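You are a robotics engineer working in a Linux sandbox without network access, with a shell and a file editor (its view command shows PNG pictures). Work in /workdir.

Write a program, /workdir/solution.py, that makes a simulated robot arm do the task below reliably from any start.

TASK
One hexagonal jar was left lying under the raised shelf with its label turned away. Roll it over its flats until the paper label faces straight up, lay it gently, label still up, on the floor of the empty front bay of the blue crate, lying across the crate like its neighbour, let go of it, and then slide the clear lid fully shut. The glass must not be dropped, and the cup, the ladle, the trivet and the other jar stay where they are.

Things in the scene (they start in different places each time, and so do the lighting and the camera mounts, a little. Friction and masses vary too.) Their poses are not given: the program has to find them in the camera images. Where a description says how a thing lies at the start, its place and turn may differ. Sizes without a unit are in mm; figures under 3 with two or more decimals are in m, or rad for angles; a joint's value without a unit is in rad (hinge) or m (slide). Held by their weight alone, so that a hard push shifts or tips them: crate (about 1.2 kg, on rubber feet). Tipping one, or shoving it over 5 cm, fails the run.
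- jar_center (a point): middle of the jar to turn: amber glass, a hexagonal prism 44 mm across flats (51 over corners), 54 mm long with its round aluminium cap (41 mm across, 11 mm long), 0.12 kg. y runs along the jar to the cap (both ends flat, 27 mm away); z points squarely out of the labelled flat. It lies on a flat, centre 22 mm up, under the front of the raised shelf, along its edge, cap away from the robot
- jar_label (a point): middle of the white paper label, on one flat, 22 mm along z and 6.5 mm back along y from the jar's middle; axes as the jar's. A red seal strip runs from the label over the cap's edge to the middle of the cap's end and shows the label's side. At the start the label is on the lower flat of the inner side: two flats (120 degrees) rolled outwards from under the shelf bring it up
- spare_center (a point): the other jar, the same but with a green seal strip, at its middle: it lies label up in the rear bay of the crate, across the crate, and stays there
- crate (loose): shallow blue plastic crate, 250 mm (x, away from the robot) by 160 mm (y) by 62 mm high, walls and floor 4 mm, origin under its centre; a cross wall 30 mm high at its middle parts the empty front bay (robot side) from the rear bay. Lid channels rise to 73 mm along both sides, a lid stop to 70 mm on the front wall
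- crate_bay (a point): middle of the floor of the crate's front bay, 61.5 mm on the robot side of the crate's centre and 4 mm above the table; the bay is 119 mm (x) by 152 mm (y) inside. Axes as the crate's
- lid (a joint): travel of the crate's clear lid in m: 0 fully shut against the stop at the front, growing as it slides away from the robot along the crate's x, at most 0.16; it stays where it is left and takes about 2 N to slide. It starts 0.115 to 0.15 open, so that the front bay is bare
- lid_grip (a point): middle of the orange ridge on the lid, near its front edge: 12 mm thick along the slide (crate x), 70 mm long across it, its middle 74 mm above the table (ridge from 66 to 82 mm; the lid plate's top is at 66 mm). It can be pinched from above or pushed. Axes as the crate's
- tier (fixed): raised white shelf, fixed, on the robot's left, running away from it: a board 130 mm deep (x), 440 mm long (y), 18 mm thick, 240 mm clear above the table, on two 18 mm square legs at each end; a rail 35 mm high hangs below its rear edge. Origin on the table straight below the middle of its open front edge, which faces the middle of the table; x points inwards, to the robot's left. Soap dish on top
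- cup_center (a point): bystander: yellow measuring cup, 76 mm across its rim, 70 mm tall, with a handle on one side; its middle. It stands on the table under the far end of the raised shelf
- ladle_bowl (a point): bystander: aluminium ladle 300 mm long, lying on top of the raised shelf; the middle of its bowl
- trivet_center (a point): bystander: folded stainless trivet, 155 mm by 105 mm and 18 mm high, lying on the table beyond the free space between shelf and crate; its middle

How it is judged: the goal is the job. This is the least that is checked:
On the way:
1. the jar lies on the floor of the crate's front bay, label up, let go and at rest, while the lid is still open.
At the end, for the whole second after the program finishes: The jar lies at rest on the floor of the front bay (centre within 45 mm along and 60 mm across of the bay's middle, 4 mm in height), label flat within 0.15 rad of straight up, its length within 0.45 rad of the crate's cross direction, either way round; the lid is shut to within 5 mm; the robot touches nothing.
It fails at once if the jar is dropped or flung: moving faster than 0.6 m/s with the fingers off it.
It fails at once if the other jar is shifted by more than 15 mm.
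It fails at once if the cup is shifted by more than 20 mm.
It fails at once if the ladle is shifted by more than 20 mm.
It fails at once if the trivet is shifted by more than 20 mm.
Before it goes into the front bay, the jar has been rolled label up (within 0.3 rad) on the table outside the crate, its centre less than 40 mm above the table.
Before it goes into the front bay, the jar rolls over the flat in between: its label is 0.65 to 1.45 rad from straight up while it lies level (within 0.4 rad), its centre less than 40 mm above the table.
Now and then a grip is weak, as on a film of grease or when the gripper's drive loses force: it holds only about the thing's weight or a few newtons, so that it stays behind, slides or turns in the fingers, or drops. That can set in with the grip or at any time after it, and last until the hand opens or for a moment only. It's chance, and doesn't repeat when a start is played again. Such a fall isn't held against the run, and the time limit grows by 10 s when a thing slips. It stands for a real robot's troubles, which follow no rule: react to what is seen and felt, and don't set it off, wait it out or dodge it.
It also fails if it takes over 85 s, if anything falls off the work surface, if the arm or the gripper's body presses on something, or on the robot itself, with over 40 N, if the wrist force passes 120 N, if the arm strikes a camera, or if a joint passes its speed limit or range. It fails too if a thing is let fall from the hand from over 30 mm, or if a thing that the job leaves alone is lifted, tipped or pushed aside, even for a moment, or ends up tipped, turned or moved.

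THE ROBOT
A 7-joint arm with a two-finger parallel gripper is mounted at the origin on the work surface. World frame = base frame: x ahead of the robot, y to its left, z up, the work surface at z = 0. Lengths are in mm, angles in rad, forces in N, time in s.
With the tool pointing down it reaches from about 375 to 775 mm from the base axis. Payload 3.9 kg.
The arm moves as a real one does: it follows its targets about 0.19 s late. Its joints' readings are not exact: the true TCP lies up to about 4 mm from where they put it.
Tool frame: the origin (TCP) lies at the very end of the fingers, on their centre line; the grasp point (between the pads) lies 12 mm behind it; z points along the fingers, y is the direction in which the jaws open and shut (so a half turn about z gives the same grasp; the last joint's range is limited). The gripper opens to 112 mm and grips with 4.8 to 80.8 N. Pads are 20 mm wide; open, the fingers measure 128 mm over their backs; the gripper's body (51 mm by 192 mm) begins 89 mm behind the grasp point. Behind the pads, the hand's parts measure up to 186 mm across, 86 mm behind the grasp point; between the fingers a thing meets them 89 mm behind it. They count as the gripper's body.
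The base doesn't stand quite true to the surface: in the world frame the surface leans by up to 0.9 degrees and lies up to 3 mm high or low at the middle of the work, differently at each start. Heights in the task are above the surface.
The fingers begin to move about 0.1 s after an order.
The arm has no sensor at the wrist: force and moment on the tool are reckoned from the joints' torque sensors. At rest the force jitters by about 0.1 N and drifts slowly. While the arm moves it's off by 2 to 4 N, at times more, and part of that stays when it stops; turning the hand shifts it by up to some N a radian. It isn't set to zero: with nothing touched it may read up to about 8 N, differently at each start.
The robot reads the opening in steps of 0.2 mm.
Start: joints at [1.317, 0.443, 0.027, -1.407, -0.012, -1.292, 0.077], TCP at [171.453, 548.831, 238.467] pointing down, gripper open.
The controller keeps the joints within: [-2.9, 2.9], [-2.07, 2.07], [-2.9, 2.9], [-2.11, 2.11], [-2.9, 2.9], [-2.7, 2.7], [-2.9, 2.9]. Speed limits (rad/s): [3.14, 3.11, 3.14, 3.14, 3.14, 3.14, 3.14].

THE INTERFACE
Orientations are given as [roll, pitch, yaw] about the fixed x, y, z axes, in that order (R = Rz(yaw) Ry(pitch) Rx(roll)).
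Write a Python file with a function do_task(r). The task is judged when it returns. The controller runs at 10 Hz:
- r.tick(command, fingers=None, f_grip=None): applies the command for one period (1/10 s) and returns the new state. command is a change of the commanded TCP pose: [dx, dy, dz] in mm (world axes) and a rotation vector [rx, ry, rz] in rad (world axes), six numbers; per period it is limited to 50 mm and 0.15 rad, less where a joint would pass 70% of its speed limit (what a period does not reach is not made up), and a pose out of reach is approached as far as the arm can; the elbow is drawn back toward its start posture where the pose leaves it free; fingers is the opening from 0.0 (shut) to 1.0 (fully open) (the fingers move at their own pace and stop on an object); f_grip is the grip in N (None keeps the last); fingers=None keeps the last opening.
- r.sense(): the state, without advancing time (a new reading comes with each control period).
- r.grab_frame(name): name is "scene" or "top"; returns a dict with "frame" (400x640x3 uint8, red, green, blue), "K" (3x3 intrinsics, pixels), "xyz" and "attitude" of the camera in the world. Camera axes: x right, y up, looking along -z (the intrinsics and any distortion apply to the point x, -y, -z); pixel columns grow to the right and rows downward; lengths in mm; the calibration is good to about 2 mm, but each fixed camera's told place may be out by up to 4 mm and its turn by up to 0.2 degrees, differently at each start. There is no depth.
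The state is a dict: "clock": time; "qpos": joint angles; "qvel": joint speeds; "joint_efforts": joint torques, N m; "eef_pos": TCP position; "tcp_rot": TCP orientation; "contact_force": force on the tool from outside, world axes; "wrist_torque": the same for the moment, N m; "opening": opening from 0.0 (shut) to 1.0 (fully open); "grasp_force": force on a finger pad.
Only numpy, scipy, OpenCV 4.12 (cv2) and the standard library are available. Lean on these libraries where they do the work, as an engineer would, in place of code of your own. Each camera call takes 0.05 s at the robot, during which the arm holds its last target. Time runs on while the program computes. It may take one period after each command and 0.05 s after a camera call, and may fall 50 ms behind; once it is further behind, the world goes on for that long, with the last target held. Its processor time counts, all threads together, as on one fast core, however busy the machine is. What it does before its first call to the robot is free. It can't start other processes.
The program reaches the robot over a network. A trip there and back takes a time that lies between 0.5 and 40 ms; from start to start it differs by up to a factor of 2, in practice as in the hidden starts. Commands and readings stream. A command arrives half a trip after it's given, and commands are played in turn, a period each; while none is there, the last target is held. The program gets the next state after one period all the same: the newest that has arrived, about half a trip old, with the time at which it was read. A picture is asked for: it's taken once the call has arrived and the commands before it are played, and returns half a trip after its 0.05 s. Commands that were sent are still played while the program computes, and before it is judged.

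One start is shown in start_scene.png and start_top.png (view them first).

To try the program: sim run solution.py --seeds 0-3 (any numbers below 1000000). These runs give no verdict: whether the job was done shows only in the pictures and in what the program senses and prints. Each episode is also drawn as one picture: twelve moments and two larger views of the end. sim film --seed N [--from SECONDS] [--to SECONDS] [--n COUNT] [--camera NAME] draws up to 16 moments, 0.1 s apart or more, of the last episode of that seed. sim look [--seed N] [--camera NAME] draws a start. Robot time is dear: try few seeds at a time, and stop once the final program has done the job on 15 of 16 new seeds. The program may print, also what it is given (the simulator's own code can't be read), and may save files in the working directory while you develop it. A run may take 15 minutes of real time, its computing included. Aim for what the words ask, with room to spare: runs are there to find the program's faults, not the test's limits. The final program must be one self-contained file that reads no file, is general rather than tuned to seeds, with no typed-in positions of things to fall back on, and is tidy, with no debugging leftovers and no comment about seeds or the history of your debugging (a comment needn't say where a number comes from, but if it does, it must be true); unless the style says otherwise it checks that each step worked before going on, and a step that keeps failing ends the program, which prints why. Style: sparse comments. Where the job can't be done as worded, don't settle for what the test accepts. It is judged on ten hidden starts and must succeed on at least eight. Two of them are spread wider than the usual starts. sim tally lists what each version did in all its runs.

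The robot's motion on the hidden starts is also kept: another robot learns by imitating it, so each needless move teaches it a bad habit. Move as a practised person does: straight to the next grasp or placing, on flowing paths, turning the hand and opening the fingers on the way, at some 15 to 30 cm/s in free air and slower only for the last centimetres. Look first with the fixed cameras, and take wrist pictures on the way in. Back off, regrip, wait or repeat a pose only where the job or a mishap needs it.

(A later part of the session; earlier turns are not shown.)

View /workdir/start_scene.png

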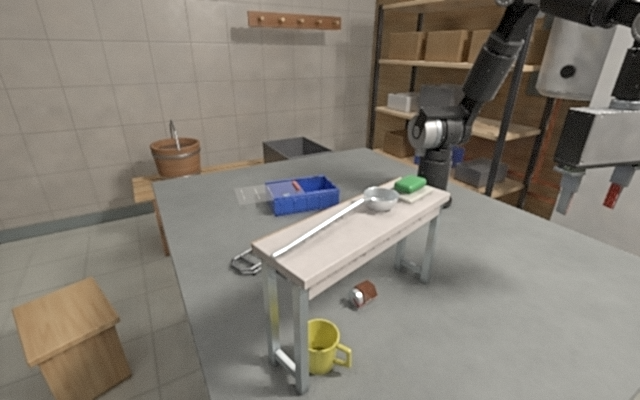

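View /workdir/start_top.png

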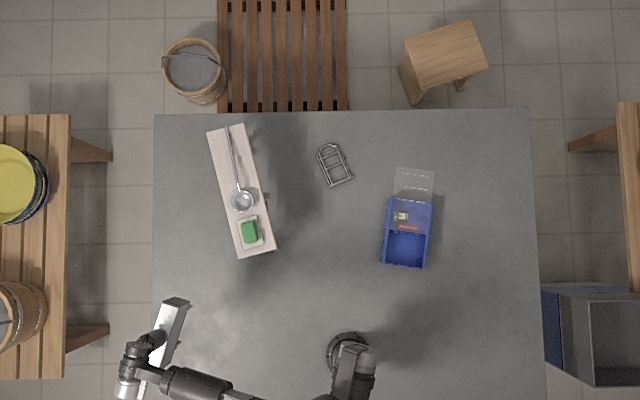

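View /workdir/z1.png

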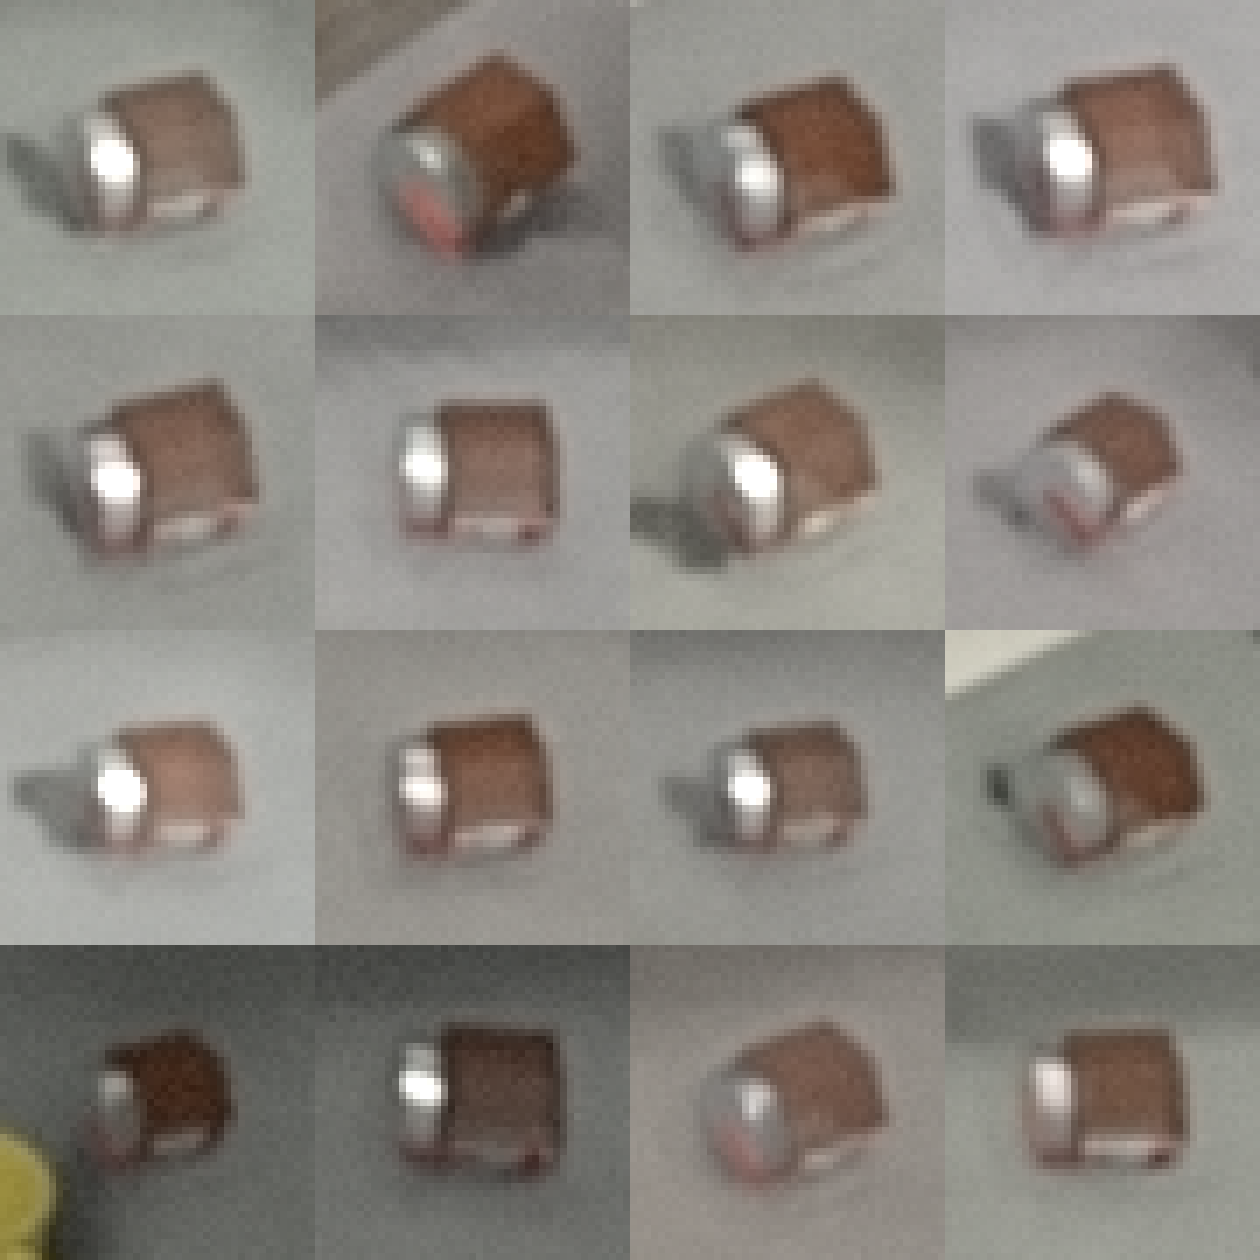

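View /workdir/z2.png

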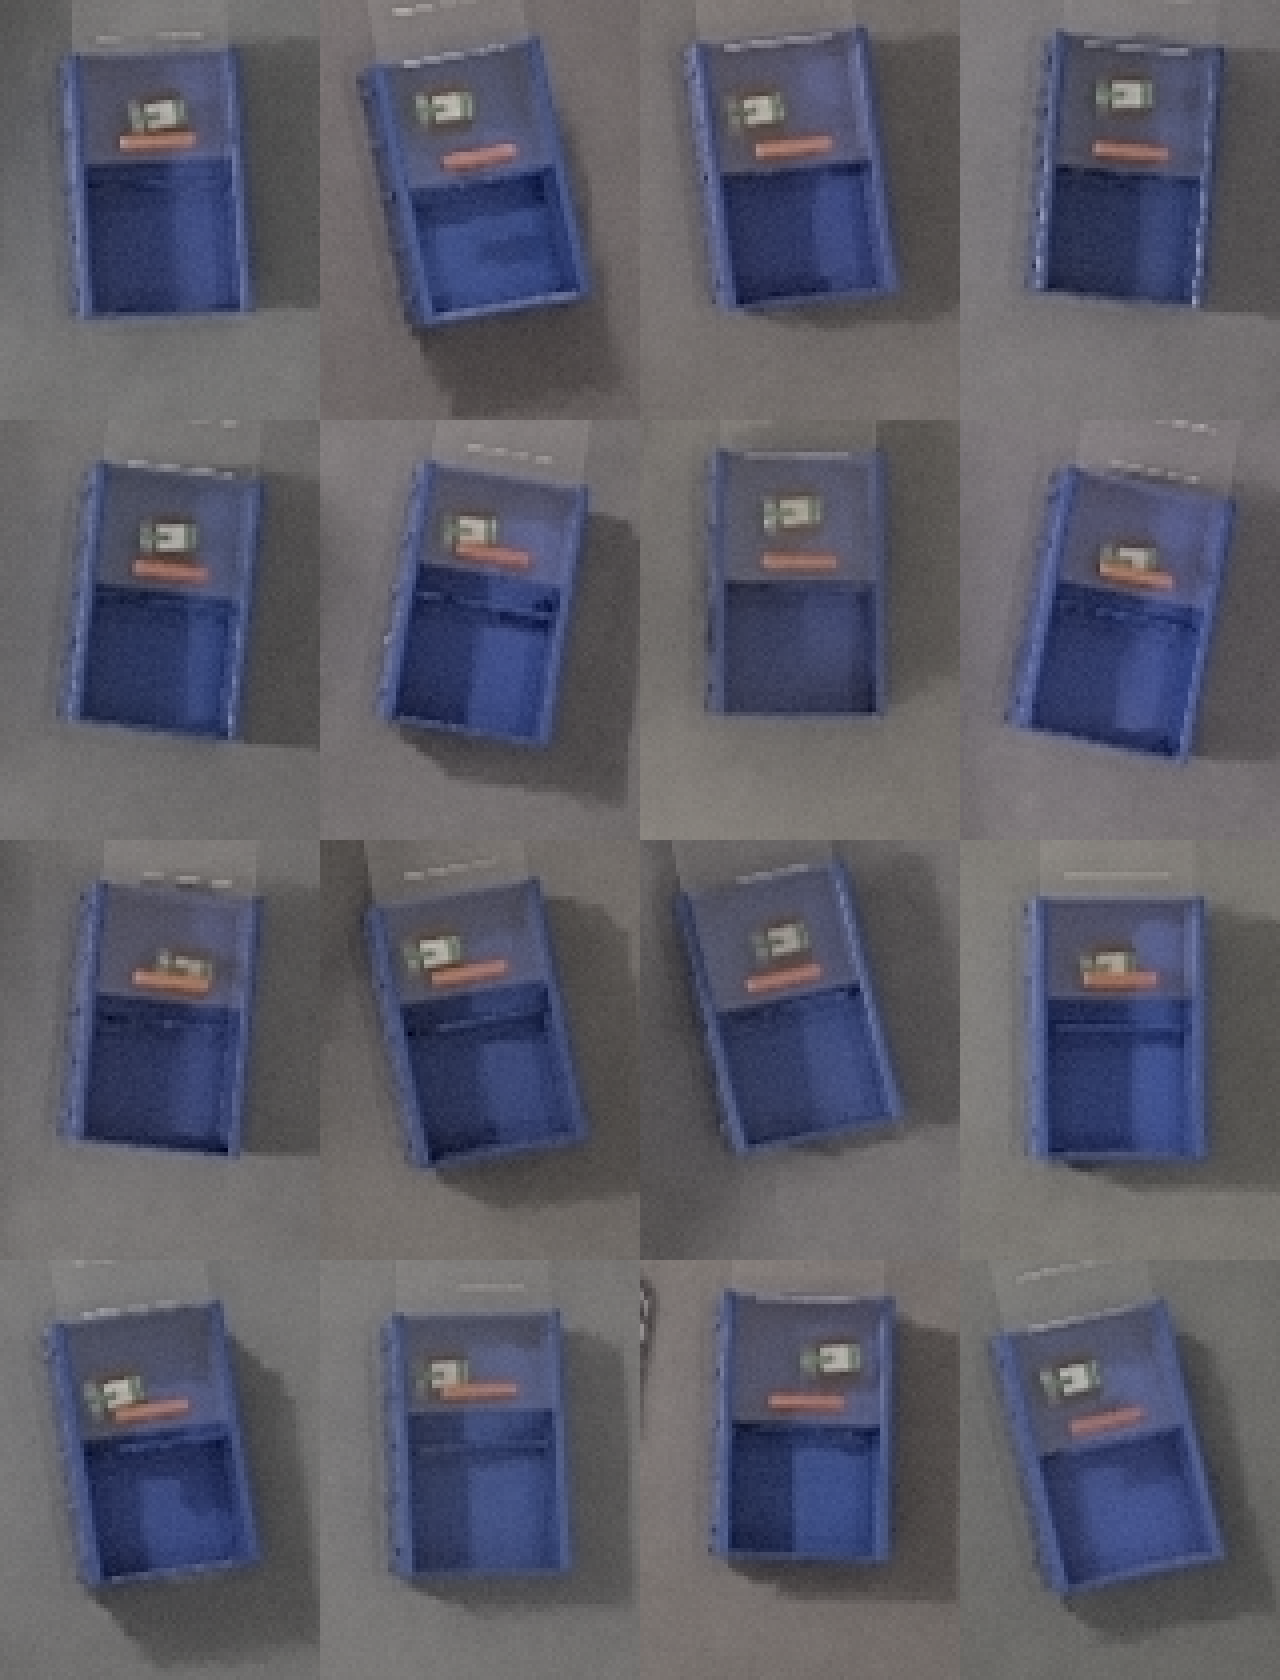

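```bash
cd /workdir; cat > ex.py <<'E'
import numpy as np, pickle
from scipy.spatial.transform import Rotation as Ro, Slerp
def do_task(r):
    s=r.sense(); P=[s['eef_pos'].copy(),Ro.from_euler('xyz',s['tcp_rot'])]
    log=[];pics=[]
    def tick(p,R,**k):
        s=r.tick(np.r_[p-P[0],(R*P[1].inv()).as_rotvec()],**k); P[0]=p;P[1]=R
        log.append((p.copy(),R.as_matrix(),s)); return s
    def go(p,R,T,pic=True,**k):
        p0,R0=P; rv=(R*R0.inv()).as_rotvec(); n=int(T*10)
        for i in range(1,n+1):
            u=i/n;u=u*u*(3-2*u)
            tick(p0+(np.array(p)-p0)*u,Ro.from_rotvec(rv*u)*R0,**k)
        for i in range(5): s=tick(P[0],P[1])
        print(np.round(s['eef_pos']-p,1),np.round((Ro.from_euler('xyz',s['tcp_rot'])*R.inv()).as_rotvec(),3),np.round(s['qpos'],2),np.round(s['contact_force'],1),s['opening'])
        if pic: pics.append((s,r.grab_frame('scene'),r.grab_frame('top')))
        return s
    D=lambda yaw,t=0: Ro.from_euler('z',yaw)*Ro.from_euler('y',np.radians(t))*Ro.from_euler('x',np.pi)
    go([250,520,380],D(1.1),1.2)
    go([500,50,380],D(0),2.5)
    go([500,50,60],D(0),2,fingers=0.6)
    go([500,50,60],D(0,30),1.2)
    go([500,50,60],D(0,-30),1.6)
    go([560,50,60],D(0,-60),1.4)
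    go([420,50,60],D(0,0),1.6)
    go([420,50,60],D(0,65),1.6)
    go([500,100,60],D(-np.pi/2,0),2.5)
    go([500,150,60],D(-np.pi/2,30),1.4)
    go([500,200,60],D(-np.pi/2,65),1.4)
    go([500,50,60],D(0,0),2.5,fingers=0.0)
    s=go([500,50,12],D(0,0),1.0)
    f0=s['contact_force'][2]
    while s['contact_force'][2]-f0<25 and P[0][2]>-20:
        s=tick(P[0]-[0,0,.5],P[1]); print(round(P[0][2],1),np.round(s['eef_pos'],2),np.round(s['contact_force'],1))
    go([500,50,60],D(0,0),1.0)
    pickle.dump((log,pics),open('data/ex.pkl','wb'))
E
sim run ex.py --seeds 1
```

```text
seed 1: ran (34.22 s)
  peaks (forces smoothed over 0.04 s; joint_speed as a share of its limit): {'wrist_N': 82.32, 'joint_speed': 0.67}
  printed:
    [-0.5  0.2  1.6] [ 0.003 -0.     0.   ] [ 1.17  0.41  0.03 -1.08 -0.01 -1.65  0.1 ] [-0.2 -2.6  0.6] 1.0000089206066012
    [ 0.8  1.3 -0.1] [ 0.001 -0.001  0.001] [ 0.36  0.3  -0.26 -1.26  0.08 -1.58  0.11] [-5.  -2.3  0. ] 1.0000089206066012
    [0.1 1.2 1. ] [ 0.002 -0.002 -0.001] [ 0.27  0.53 -0.12 -1.81  0.09 -0.8   0.1 ] [-6.5 -2.6  0.2] 0.6004281891168598
    [0.1 0.4 0.7] [-0.    -0.002  0.   ] [ 0.1   0.85  0.06 -1.3   0.03 -1.51  0.14] [-3.1 -2.   0.7] 0.6004281891168598
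    [-1.8  3.7 -1.6] [0.014 0.068 0.006] [ 0.65  0.52 -0.56 -2.11  0.99 -0.22 -0.72] [-4.8 -2.9 -2.7] 0.6004281891168598
    [ 28.3   0.7 -14.2] [ 0.041  0.246 -0.033] [ 0.94  1.44 -1.4  -2.11  2.36 -1.12 -1.38] [-5.6 -1.3 -2.8] 0.6004281891168598
    [ 20.6  -1.8 -16.8] [-0.015  0.258 -0.06 ] [ 0.69  1.03 -0.97 -1.57  0.79 -1.28 -0.42] [-5.7 -1.5 -1. ] 0.6004281891168598
    [ 28.   -0.3 -15.3] [-0.052  0.243 -0.014] [ 0.13  1.5  -0.06 -0.6   0.19 -2.41  0.17] [ 0.5 -2.2  0.7] 0.6004281891168598
    [ 26.8   1.6 -14.6] [ 0.247  0.011 -0.049] [ 0.24  0.64 -0.21 -1.69  0.49 -0.87  1.36] [-5.2  3.4 -0.4] 0.6004281891168598
    [ 27.6   0.2 -13.9] [ 0.248  0.034 -0.041] [-0.27  0.72  0.19 -1.74  0.8  -0.98  0.95] [-5.   1.6  1. ] 0.6004281891168598
    [ 27.6  -0.3 -13.9] [ 0.247  0.052 -0.014] [-0.56  1.1   0.46 -1.66  0.97 -1.21  0.63] [-5.  -0.  -0.2] 0.6004281891168598
    [ 27.1  -1.9 -14.5] [-0.013  0.247 -0.052] [ 0.01  0.69  0.21 -1.56 -0.1  -1.15  0.29] [-3.4 -2.4 -1. ] 0.004228367528991971
    [27.8 -0.4 -8.9] [-0.011  0.245 -0.052] [ 0.06  0.76  0.14 -1.56 -0.07 -1.07  0.26] [-3.7  1.1 52.7] 0.004228367528991971
    11.5 [527.77  49.59   3.12] [-3.8  1.5 53. ]
    11.0 [527.75  49.58   3.08] [-4.   1.6 55.2]
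    10.5 [527.77  49.6    3.06] [-4.7  2.  58.7]
    10.0 [527.8   49.58   3.04] [-5.2  2.2 62.6]
    9.5 [527.79  49.59   2.98] [-5.8  2.4 66.5]
    9.0 [527.75  49.55   2.93] [-6.5  2.6 70.4]
    8.5 [527.76  49.59   2.9 ] [-7.2  3.  74.5]
    8.0 [527.78  49.56   2.88] [-7.8  3.2 78.5]
    [ 27.3  -0.5 -14.7] [-0.01   0.247 -0.053] [ 0.09  0.71  0.09 -1.53 -0.02 -1.15  0.23] [-5.5 -1.7  0.8] 0.004228367528991971
seed 1 drawn, picture: /workdir/pics/film_19_1.png
1 run
```

```bash
cd /workdir; cat > fk.py <<'E'
import numpy as np,pickle,cv2
from scipy.spatial.transform import Rotation as Ro
from scipy.optimize import least_squares
log,pics=pickle.load(open('data/ex.pkl','rb'))
Q=np.array([l[2]['qpos'] for l in log]);P=np.array([l[2]['eef_pos'] for l in log]);R=Ro.from_euler('xyz',[l[2]['tcp_rot'] for l in log]).as_matrix()
import itertools
def rots(signs):
    M=np.tile(np.eye(3),(len(Q),1,1));out=[M]
    for i,a in enumerate('zyzyzyz'):
        M=M@Ro.from_euler(a,signs[i]*Q[:,i]).as_matrix(); out.append(M)
    return out
best=[]
for sg in itertools.product((1,-1),repeat=7):
    M=rots(sg)[-1]; T=np.transpose(M,(0,2,1))@R
    best.append((T.std(0).sum(),sg,T.mean(0)))
best.sort(key=lambda b:b[0]); print(best[0],best[1][:2])
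o=rots(best[0][1])
# offsets perpendicular / along
cols=[(0,2),(1,0),(1,1),(2,0),(2,2),(3,0),(3,1),(4,0),(4,2),(5,0),(5,1),(6,0),(6,2),(7,0),(7,1)]
A=np.stack([o[i][:,:,k].ravel() for i,k in cols],1); x=np.linalg.lstsq(A,P.ravel(),rcond=None)[0]
print([(c,round(v,2)) for c,v in zip(cols,x)],np.abs(A@x-P.ravel()).max())
for k in (0,1,2):
  ims=[np.hstack([p[1]['frame'],p[2]['frame']])[:,:,::-1] for p in pics[2+4*k:6+4*k]]
  if ims: cv2.imwrite(f'e{k}.png',np.vstack(ims))
for l in log[10:50]: print(np.round(l[0],1),np.round(l[2]['eef_pos'],1),np.round(l[2]['contact_force'],1),l[2]['clock'])
E
python3 fk.py
```

View /workdir/pics/film_19_1.png

View /workdir/e0.png

View /workdir/e1.png

```text
(np.float64(2.082079947198173e-15), (1, 1, 1, -1, 1, -1, 1), array([[-1.00000000e+00, -1.13020616e-16,  6.95619902e-17],
       [ 1.38137661e-16, -1.00000000e+00,  3.28719911e-17],
       [ 5.21928541e-17,  2.92251556e-17,  1.00000000e+00]])) (np.float64(2.3706450007121487), (1, 1, 1, -1, 1, -1, -1))
[((0, 2), np.float64(276.63)), ((1, 0), np.float64(-0.0)), ((1, 1), np.float64(76.4)), ((2, 0), np.float64(-0.0)), ((2, 2), np.float64(465.62)), ((3, 0), np.float64(-0.0)), ((3, 1), np.float64(-68.71)), ((4, 0), np.float64(0.0)), ((4, 2), np.float64(386.9)), ((5, 0), np.float64(-0.0)), ((5, 1), np.float64(-46.3)), ((6, 0), np.float64(-0.0)), ((6, 2), np.float64(351.41)), ((7, 0), np.float64(-0.0)), ((7, 1), np.float64(-0.0))] 1.0942358130705543e-12
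[248.5 520.6 377.2] [236.7 526.  355.3] [ 0.2 -3.  -0.5] 1.0917
[250. 520. 380.] [243.7 523.  367.6] [-0.1 -1.5  0.5] 1.1917
[250. 520. 380.] [248.6 520.7 376.1] [ 0.1 -2.   1. ] 1.2917
[250. 520. 380.] [250.  520.  380.1] [-0.4 -2.9  1.7] 1.3917
[250. 520. 380.] [249.6 520.1 381.3] [-0.7 -2.9  1.1] 1.4917
[250. 520. 380.] [249.1 520.3 381.5] [-0.5 -2.4  0.6] 1.5917
[250. 520. 380.] [249.5 520.2 381.6] [-0.2 -2.6  0.6] 1.6917
[251.2 517.8 380. ] [250.  520.3 381.5] [-0.7 -2.8  0.6] 1.95
[254.5 511.5 380. ] [250.5 520.1 381.5] [-0.7 -2.5  0.6] 2.05
[259.9 501.3 380. ] [251.8 518.4 380.4] [-1.3 -1.8 -0.5] 2.15
[267.2 487.8 380. ] [253.8 512.3 377.9] [-0.3 -0.2 -1.1] 2.25
[276.  471.1 380. ] [260.1 502.  378.4] [ 0.  -0.9 -1.8] 2.35
[286.3 451.8 380. ] [267.6 488.3 379.7] [-0.7 -1.  -1.3] 2.45
[297.8 430.1 380. ] [276.4 471.9 380.5] [-0.8 -1.5 -0.5] 2.55
[310.4 406.4 380. ] [286.6 452.9 381. ] [-1.2 -2.2 -0.1] 2.65
[323.9 381.1 380. ] [298.  431.8 381.1] [-0.6 -2.1 -1.8] 2.75
[338.  354.6 380. ] [310.4 408.7 381.2] [-1.7 -2.7 -0.1] 2.85
[352.6 327.1 380. ] [323.8 383.8 381.2] [-3.3 -2.4  0.1] 2.95
[367.5 299.1 380. ] [337.8 357.5 381.2] [-1.1 -2.2 -0.5] 3.05
[382.5 270.9 380. ] [352.2 330.4 381.3] [-1.7 -1.3 -1.2] 3.15
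[397.4 242.9 380. ] [366.9 302.7 381.3] [-0.9 -2.4 -2.2] 3.25
[412.  215.4 380. ] [381.7 274.7 381.3] [-3.4 -2.3 -1.3] 3.35
[426.1 188.9 380. ] [396.4 246.9 381.3] [-2.8 -2.2 -0.1] 3.45
[439.6 163.6 380. ] [410.4 219.3 381.8] [-1.4 -0.9 -1.5] 3.55
[452.2 139.9 380. ] [422.6 191.6 382.3] [-4.8 -2.7 -0.8] 3.65
[463.7 118.2 380. ] [435.6 166.3 382.7] [-3.4 -1.4 -2.1] 3.75
[474.   98.9 380. ] [448.7 142.8 382.8] [-3.6 -2.5 -0.5] 3.85
[482.8  82.2 380. ] [460.8 121.3 382.8] [-4.2 -2.1 -0.5] 3.95
[490.1  68.7 380. ] [470.9 101.6 382.8] [-4.6 -1.8 -1.2] 4.05
[495.5  58.5 380. ] [479.7  84.6 382.8] [-4.6 -1.8 -0.6] 4.15
[498.8  52.2 380. ] [486.9  70.1 382.8] [-5.3 -2.  -0.9] 4.25
[500.  50. 380.] [492.2  57.7 383.1] [-7.1 -1.4 -1.9] 4.35
[500.  50. 380.] [496.3  51.6 382.6] [-5.5 -3.6 -2. ] 4.45
[500.  50. 380.] [498.4  50.9 381.4] [-5.1 -2.5 -2.1] 4.55
[500.  50. 380.] [499.3  51.9 380.7] [-5.8 -2.8 -0.9] 4.65
[500.  50. 380.] [500.   51.5 380.3] [-5.5 -2.1 -0.9] 4.75
[500.  50. 380.] [500.8  51.3 379.9] [-5.  -2.3  0. ] 4.85
[500.   50.  377.7] [501.9  51.  379.6] [-5.  -2.4  0.4] 5.1083
[500.  50. 371.] [500.5  50.5 379.3] [-4.2 -1.6  1.1] 5.2083
[500.   50.  360.6] [499.1  50.3 376.7] [-4.8 -0.8  1.1] 5.3083
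```

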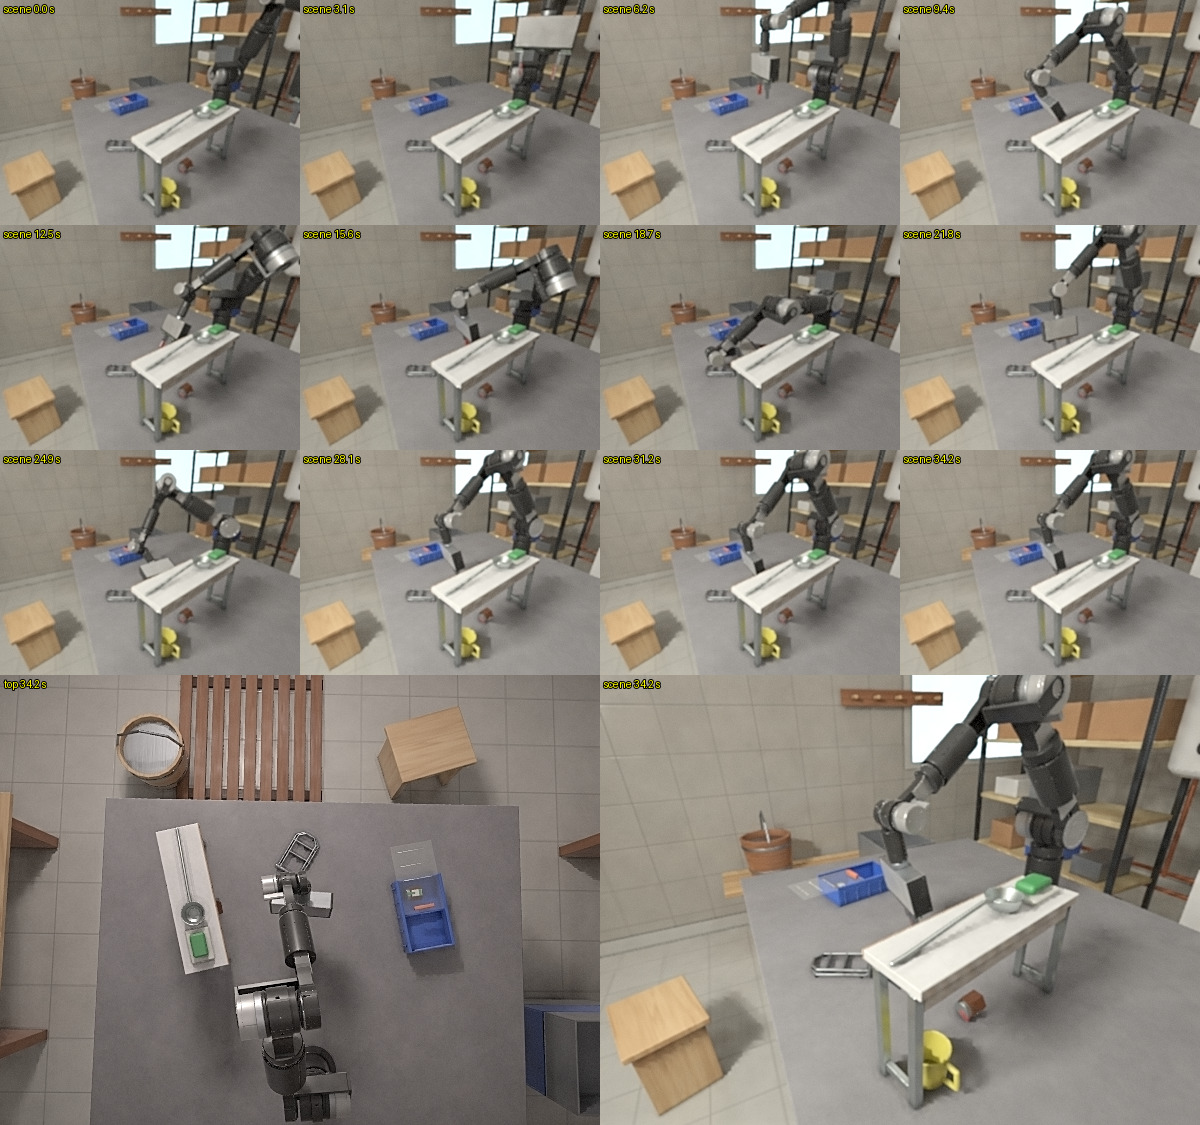

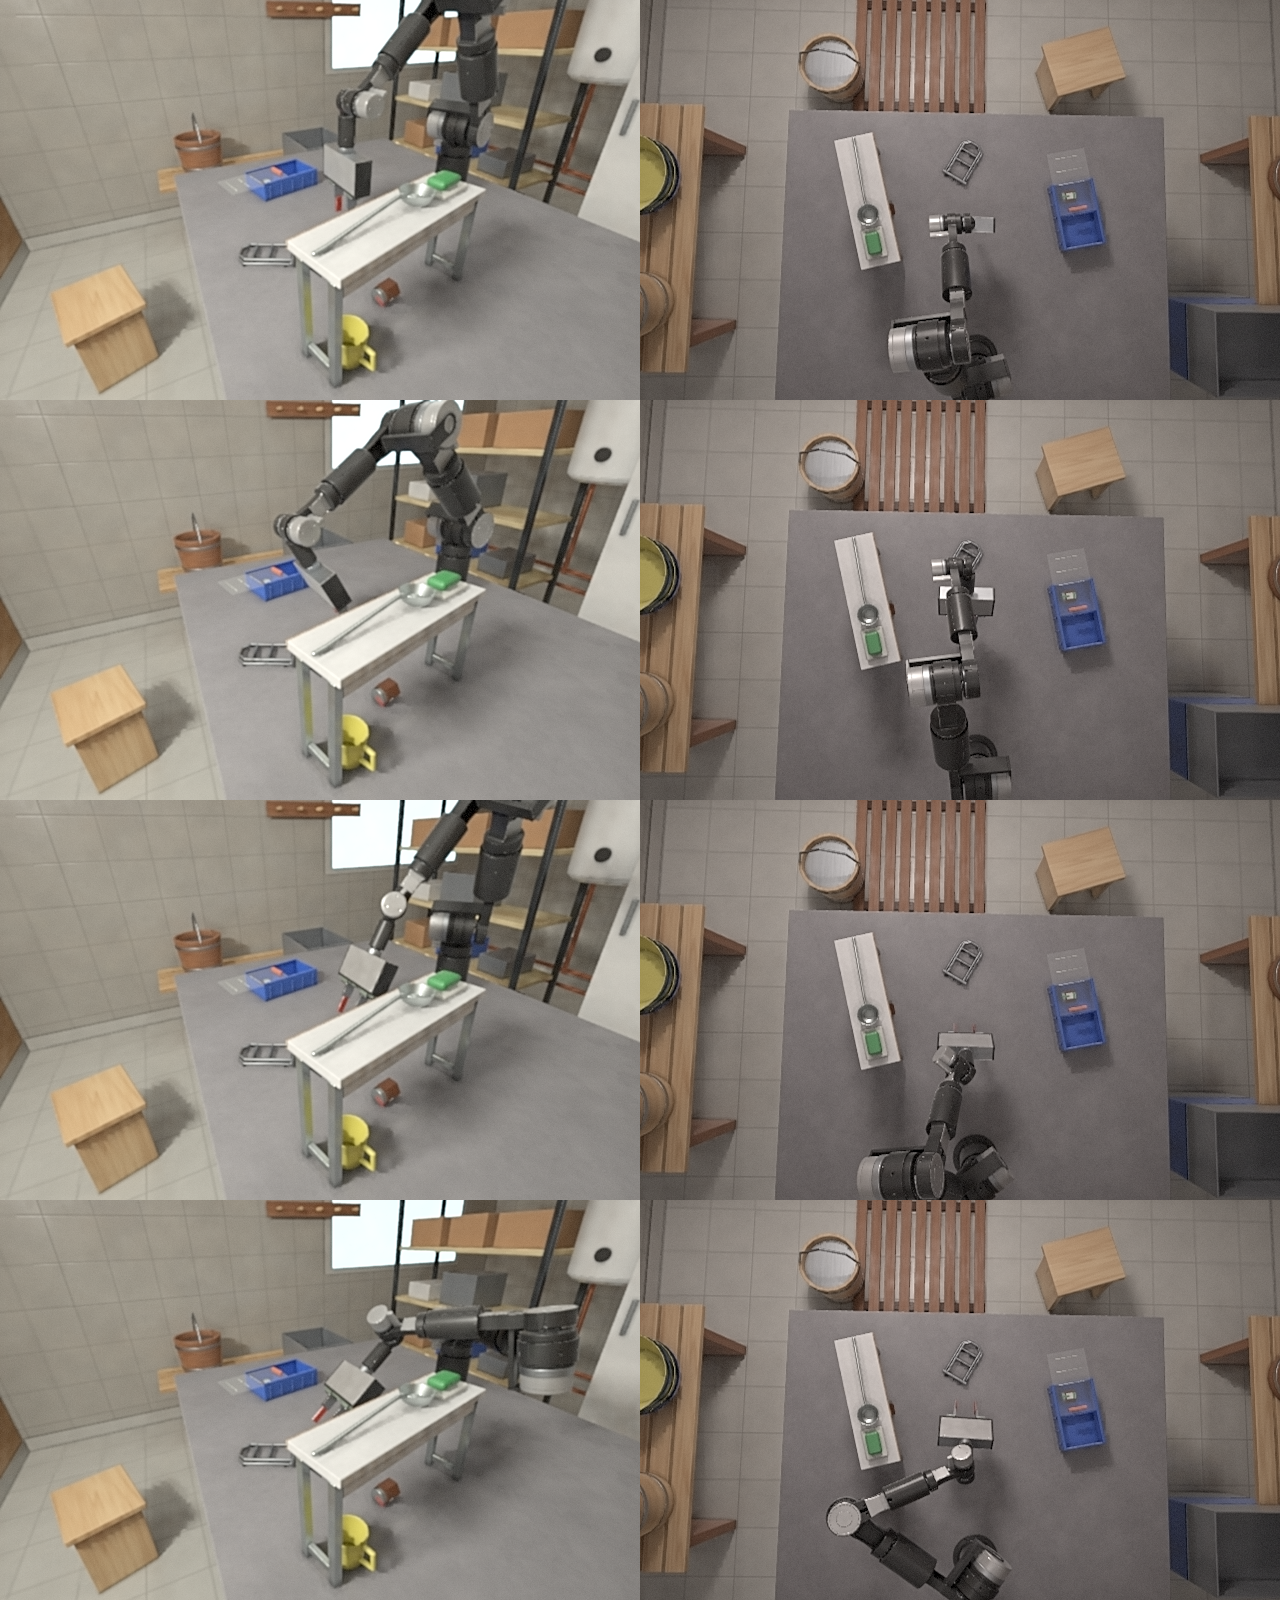

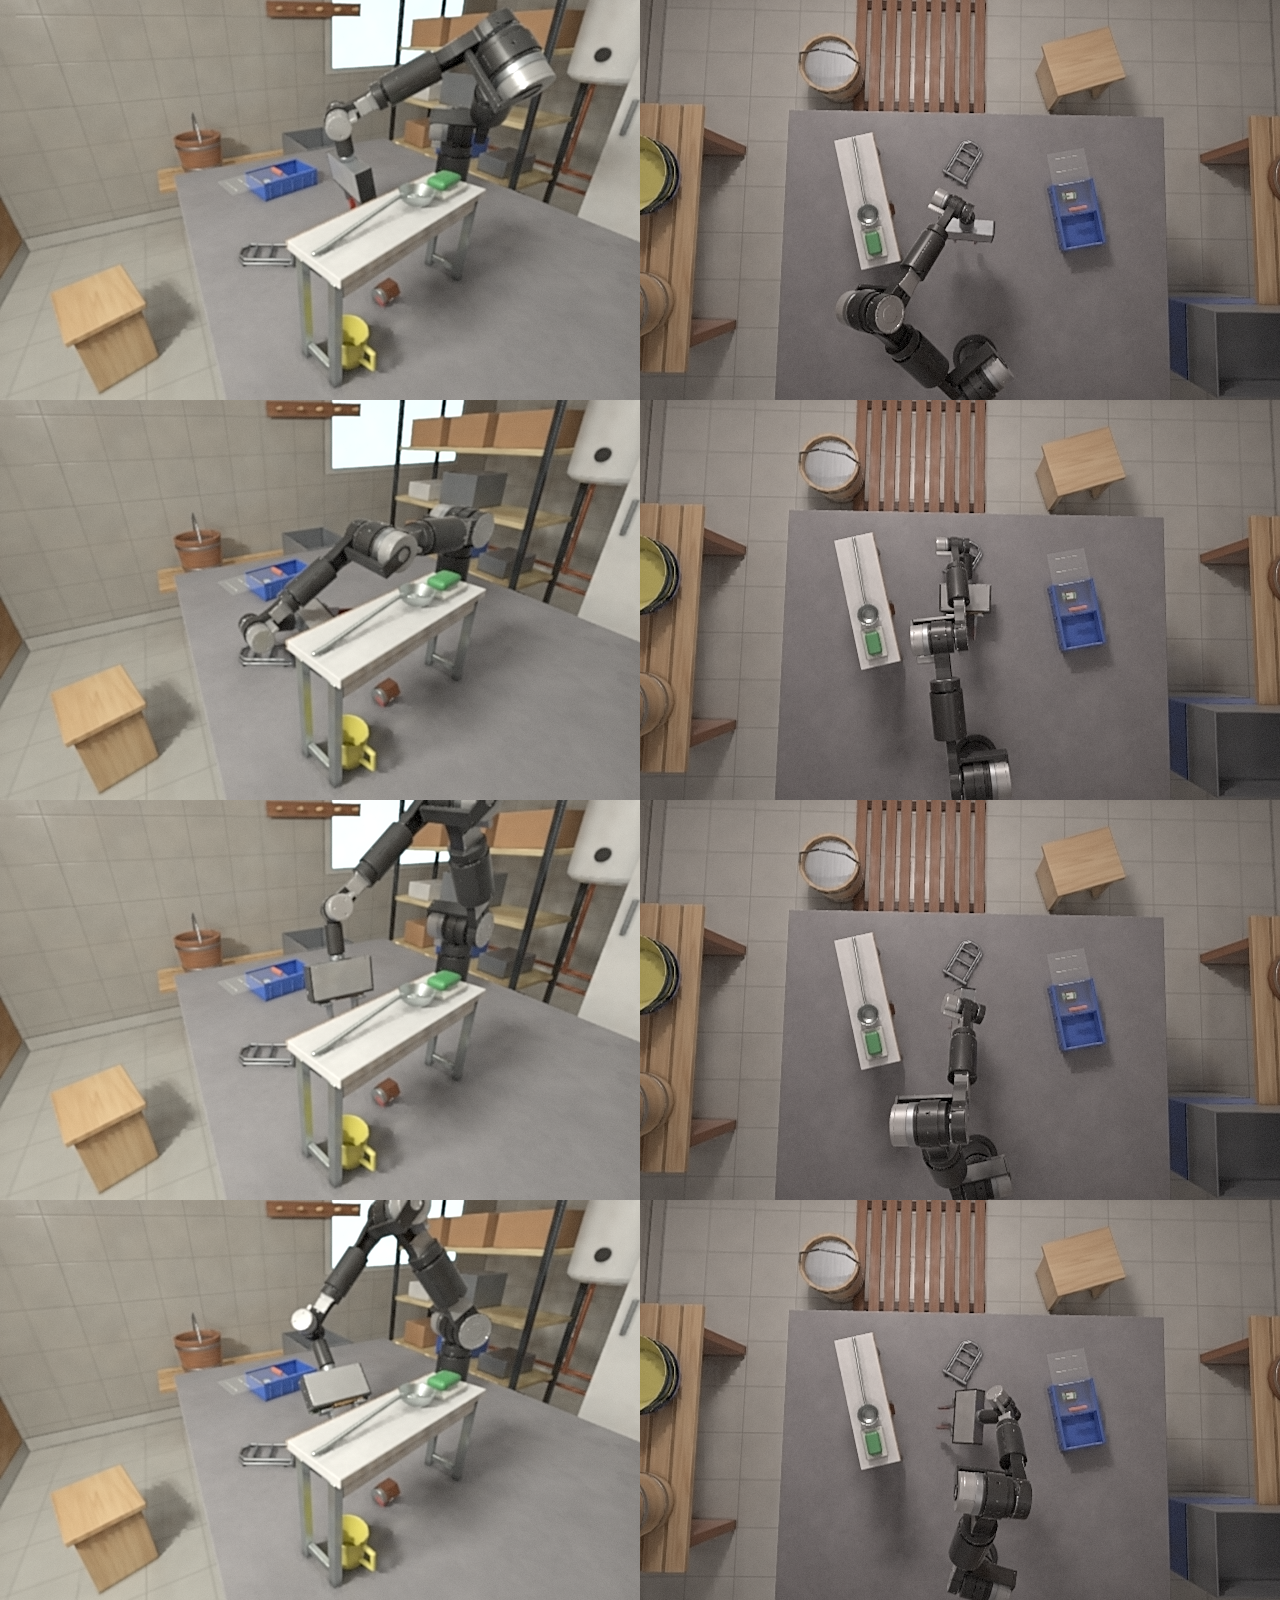

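```bash
cd /workdir; cat > v.py <<'E'
import numpy as np,pickle,cv2
log,pics=pickle.load(open('data/ex.pkl','rb'))
z=lambda im,x,y:cv2.resize(im['frame'][y:y+160,x:x+160,::-1],None,fx=4,fy=4,interpolation=cv2.INTER_CUBIC)
cv2.imwrite('z1.png',np.vstack([np.hstack([z(pics[10][1],220,100),z(pics[10][2],250,130)]),np.hstack([z(pics[8][1],260,70),z(pics[9][2],250,130)])]))
for l in log:
    o=l[2]['opening']
    if 0.61<o<0.99 or 0.01<o<0.59: print(round(l[2]['clock'],2),round(o*112,1))
for l in log[-200:-20:3]: print(np.round(l[2]['contact_force'],1),end=' ')
E
python3 v.py
```

View /workdir/z1.png

```text
5.21 107.0
5.31 95.4
5.41 83.1
5.51 71.0
25.83 62.0
25.93 50.7
26.03 38.4
26.13 25.8
26.23 13.3
26.33 2.6
[-5.  -2.9 -2.4] [-5.  -3.2 -3. ] [-4.8 -3.2 -2.4] [-7.1 -1.  -1.6] [-8.1 -1.5 -3.9] [-6.1 -1.  -3.4] [-5.7 -1.9 -2.7] [-5.6 -1.3 -2.8] [-5.5 -1.2 -3. ] [-7.1 -1.4 -4.4] [-4.9 -2.1 -1.6] [-6.  -1.8 -1.9] [-3.7 -2.4 -0.8] [-5.3 -2.7 -1.5] [-5.7 -1.5 -1. ] [-5.5 -3.2 -0.4] [-5.2 -2.5  1.2] [-3.5 -2.2  0.4] [-1.  -2.9  0.2] [ 0.7 -1.   0.3] [ 0.5 -0.2  0.2] [ 0.5 -2.2  0.7] [ 0.6 -2.5 -0. ] [ 0.5 -4.1  0.1] [ 0.1 -2.4 -0. ] [-2.2 -1.9  0.8] [-3.5 -2.4 -1.1] [-4.2  1.5  0.6] [-4.7  0.8 -0.3] [-7.   0.8  1.3] [-5.6  1.5  0.1] [-5.2  3.4 -0.4] [-4.4  4.3  0.7] [-5.5  2.6 -0.4] [-6.2  2.   0.2] [-5.4  2.3 -0.4] [-6.3  2.8  1.1] [-5.4  1.6  1.2] [-4.7  2.1  0.9] [-5.8 -0.6 -1. ] [-6.   1.5  0.1] [-5.6  0.2  0.4] [-5.3 -1.4 -1.8] [-4.7 -0.1  0.3] [-4.4 -0.3 -0.5] [-4.4 -2.6 -1.3] [-3.9 -0.7 -1.4] [-5.6 -1.1 -0.3] [-4.8 -2.2 -2.3] [-4.6 -1.3 -2.1] [-5.5 -1.5 -0.5] [-3.8 -1.5 -0.6] [-3.  -1.5 -0.3] [-3.2 -3.  -0.8] [-3.3 -2.1 -1.7] [-2.5 -1.5 -0.5] [-3.3 -1.   1.9] [-4.3 -1.9  5. ] [-3.5  1.  51.6] [-3.8  1.5 53. ]
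```

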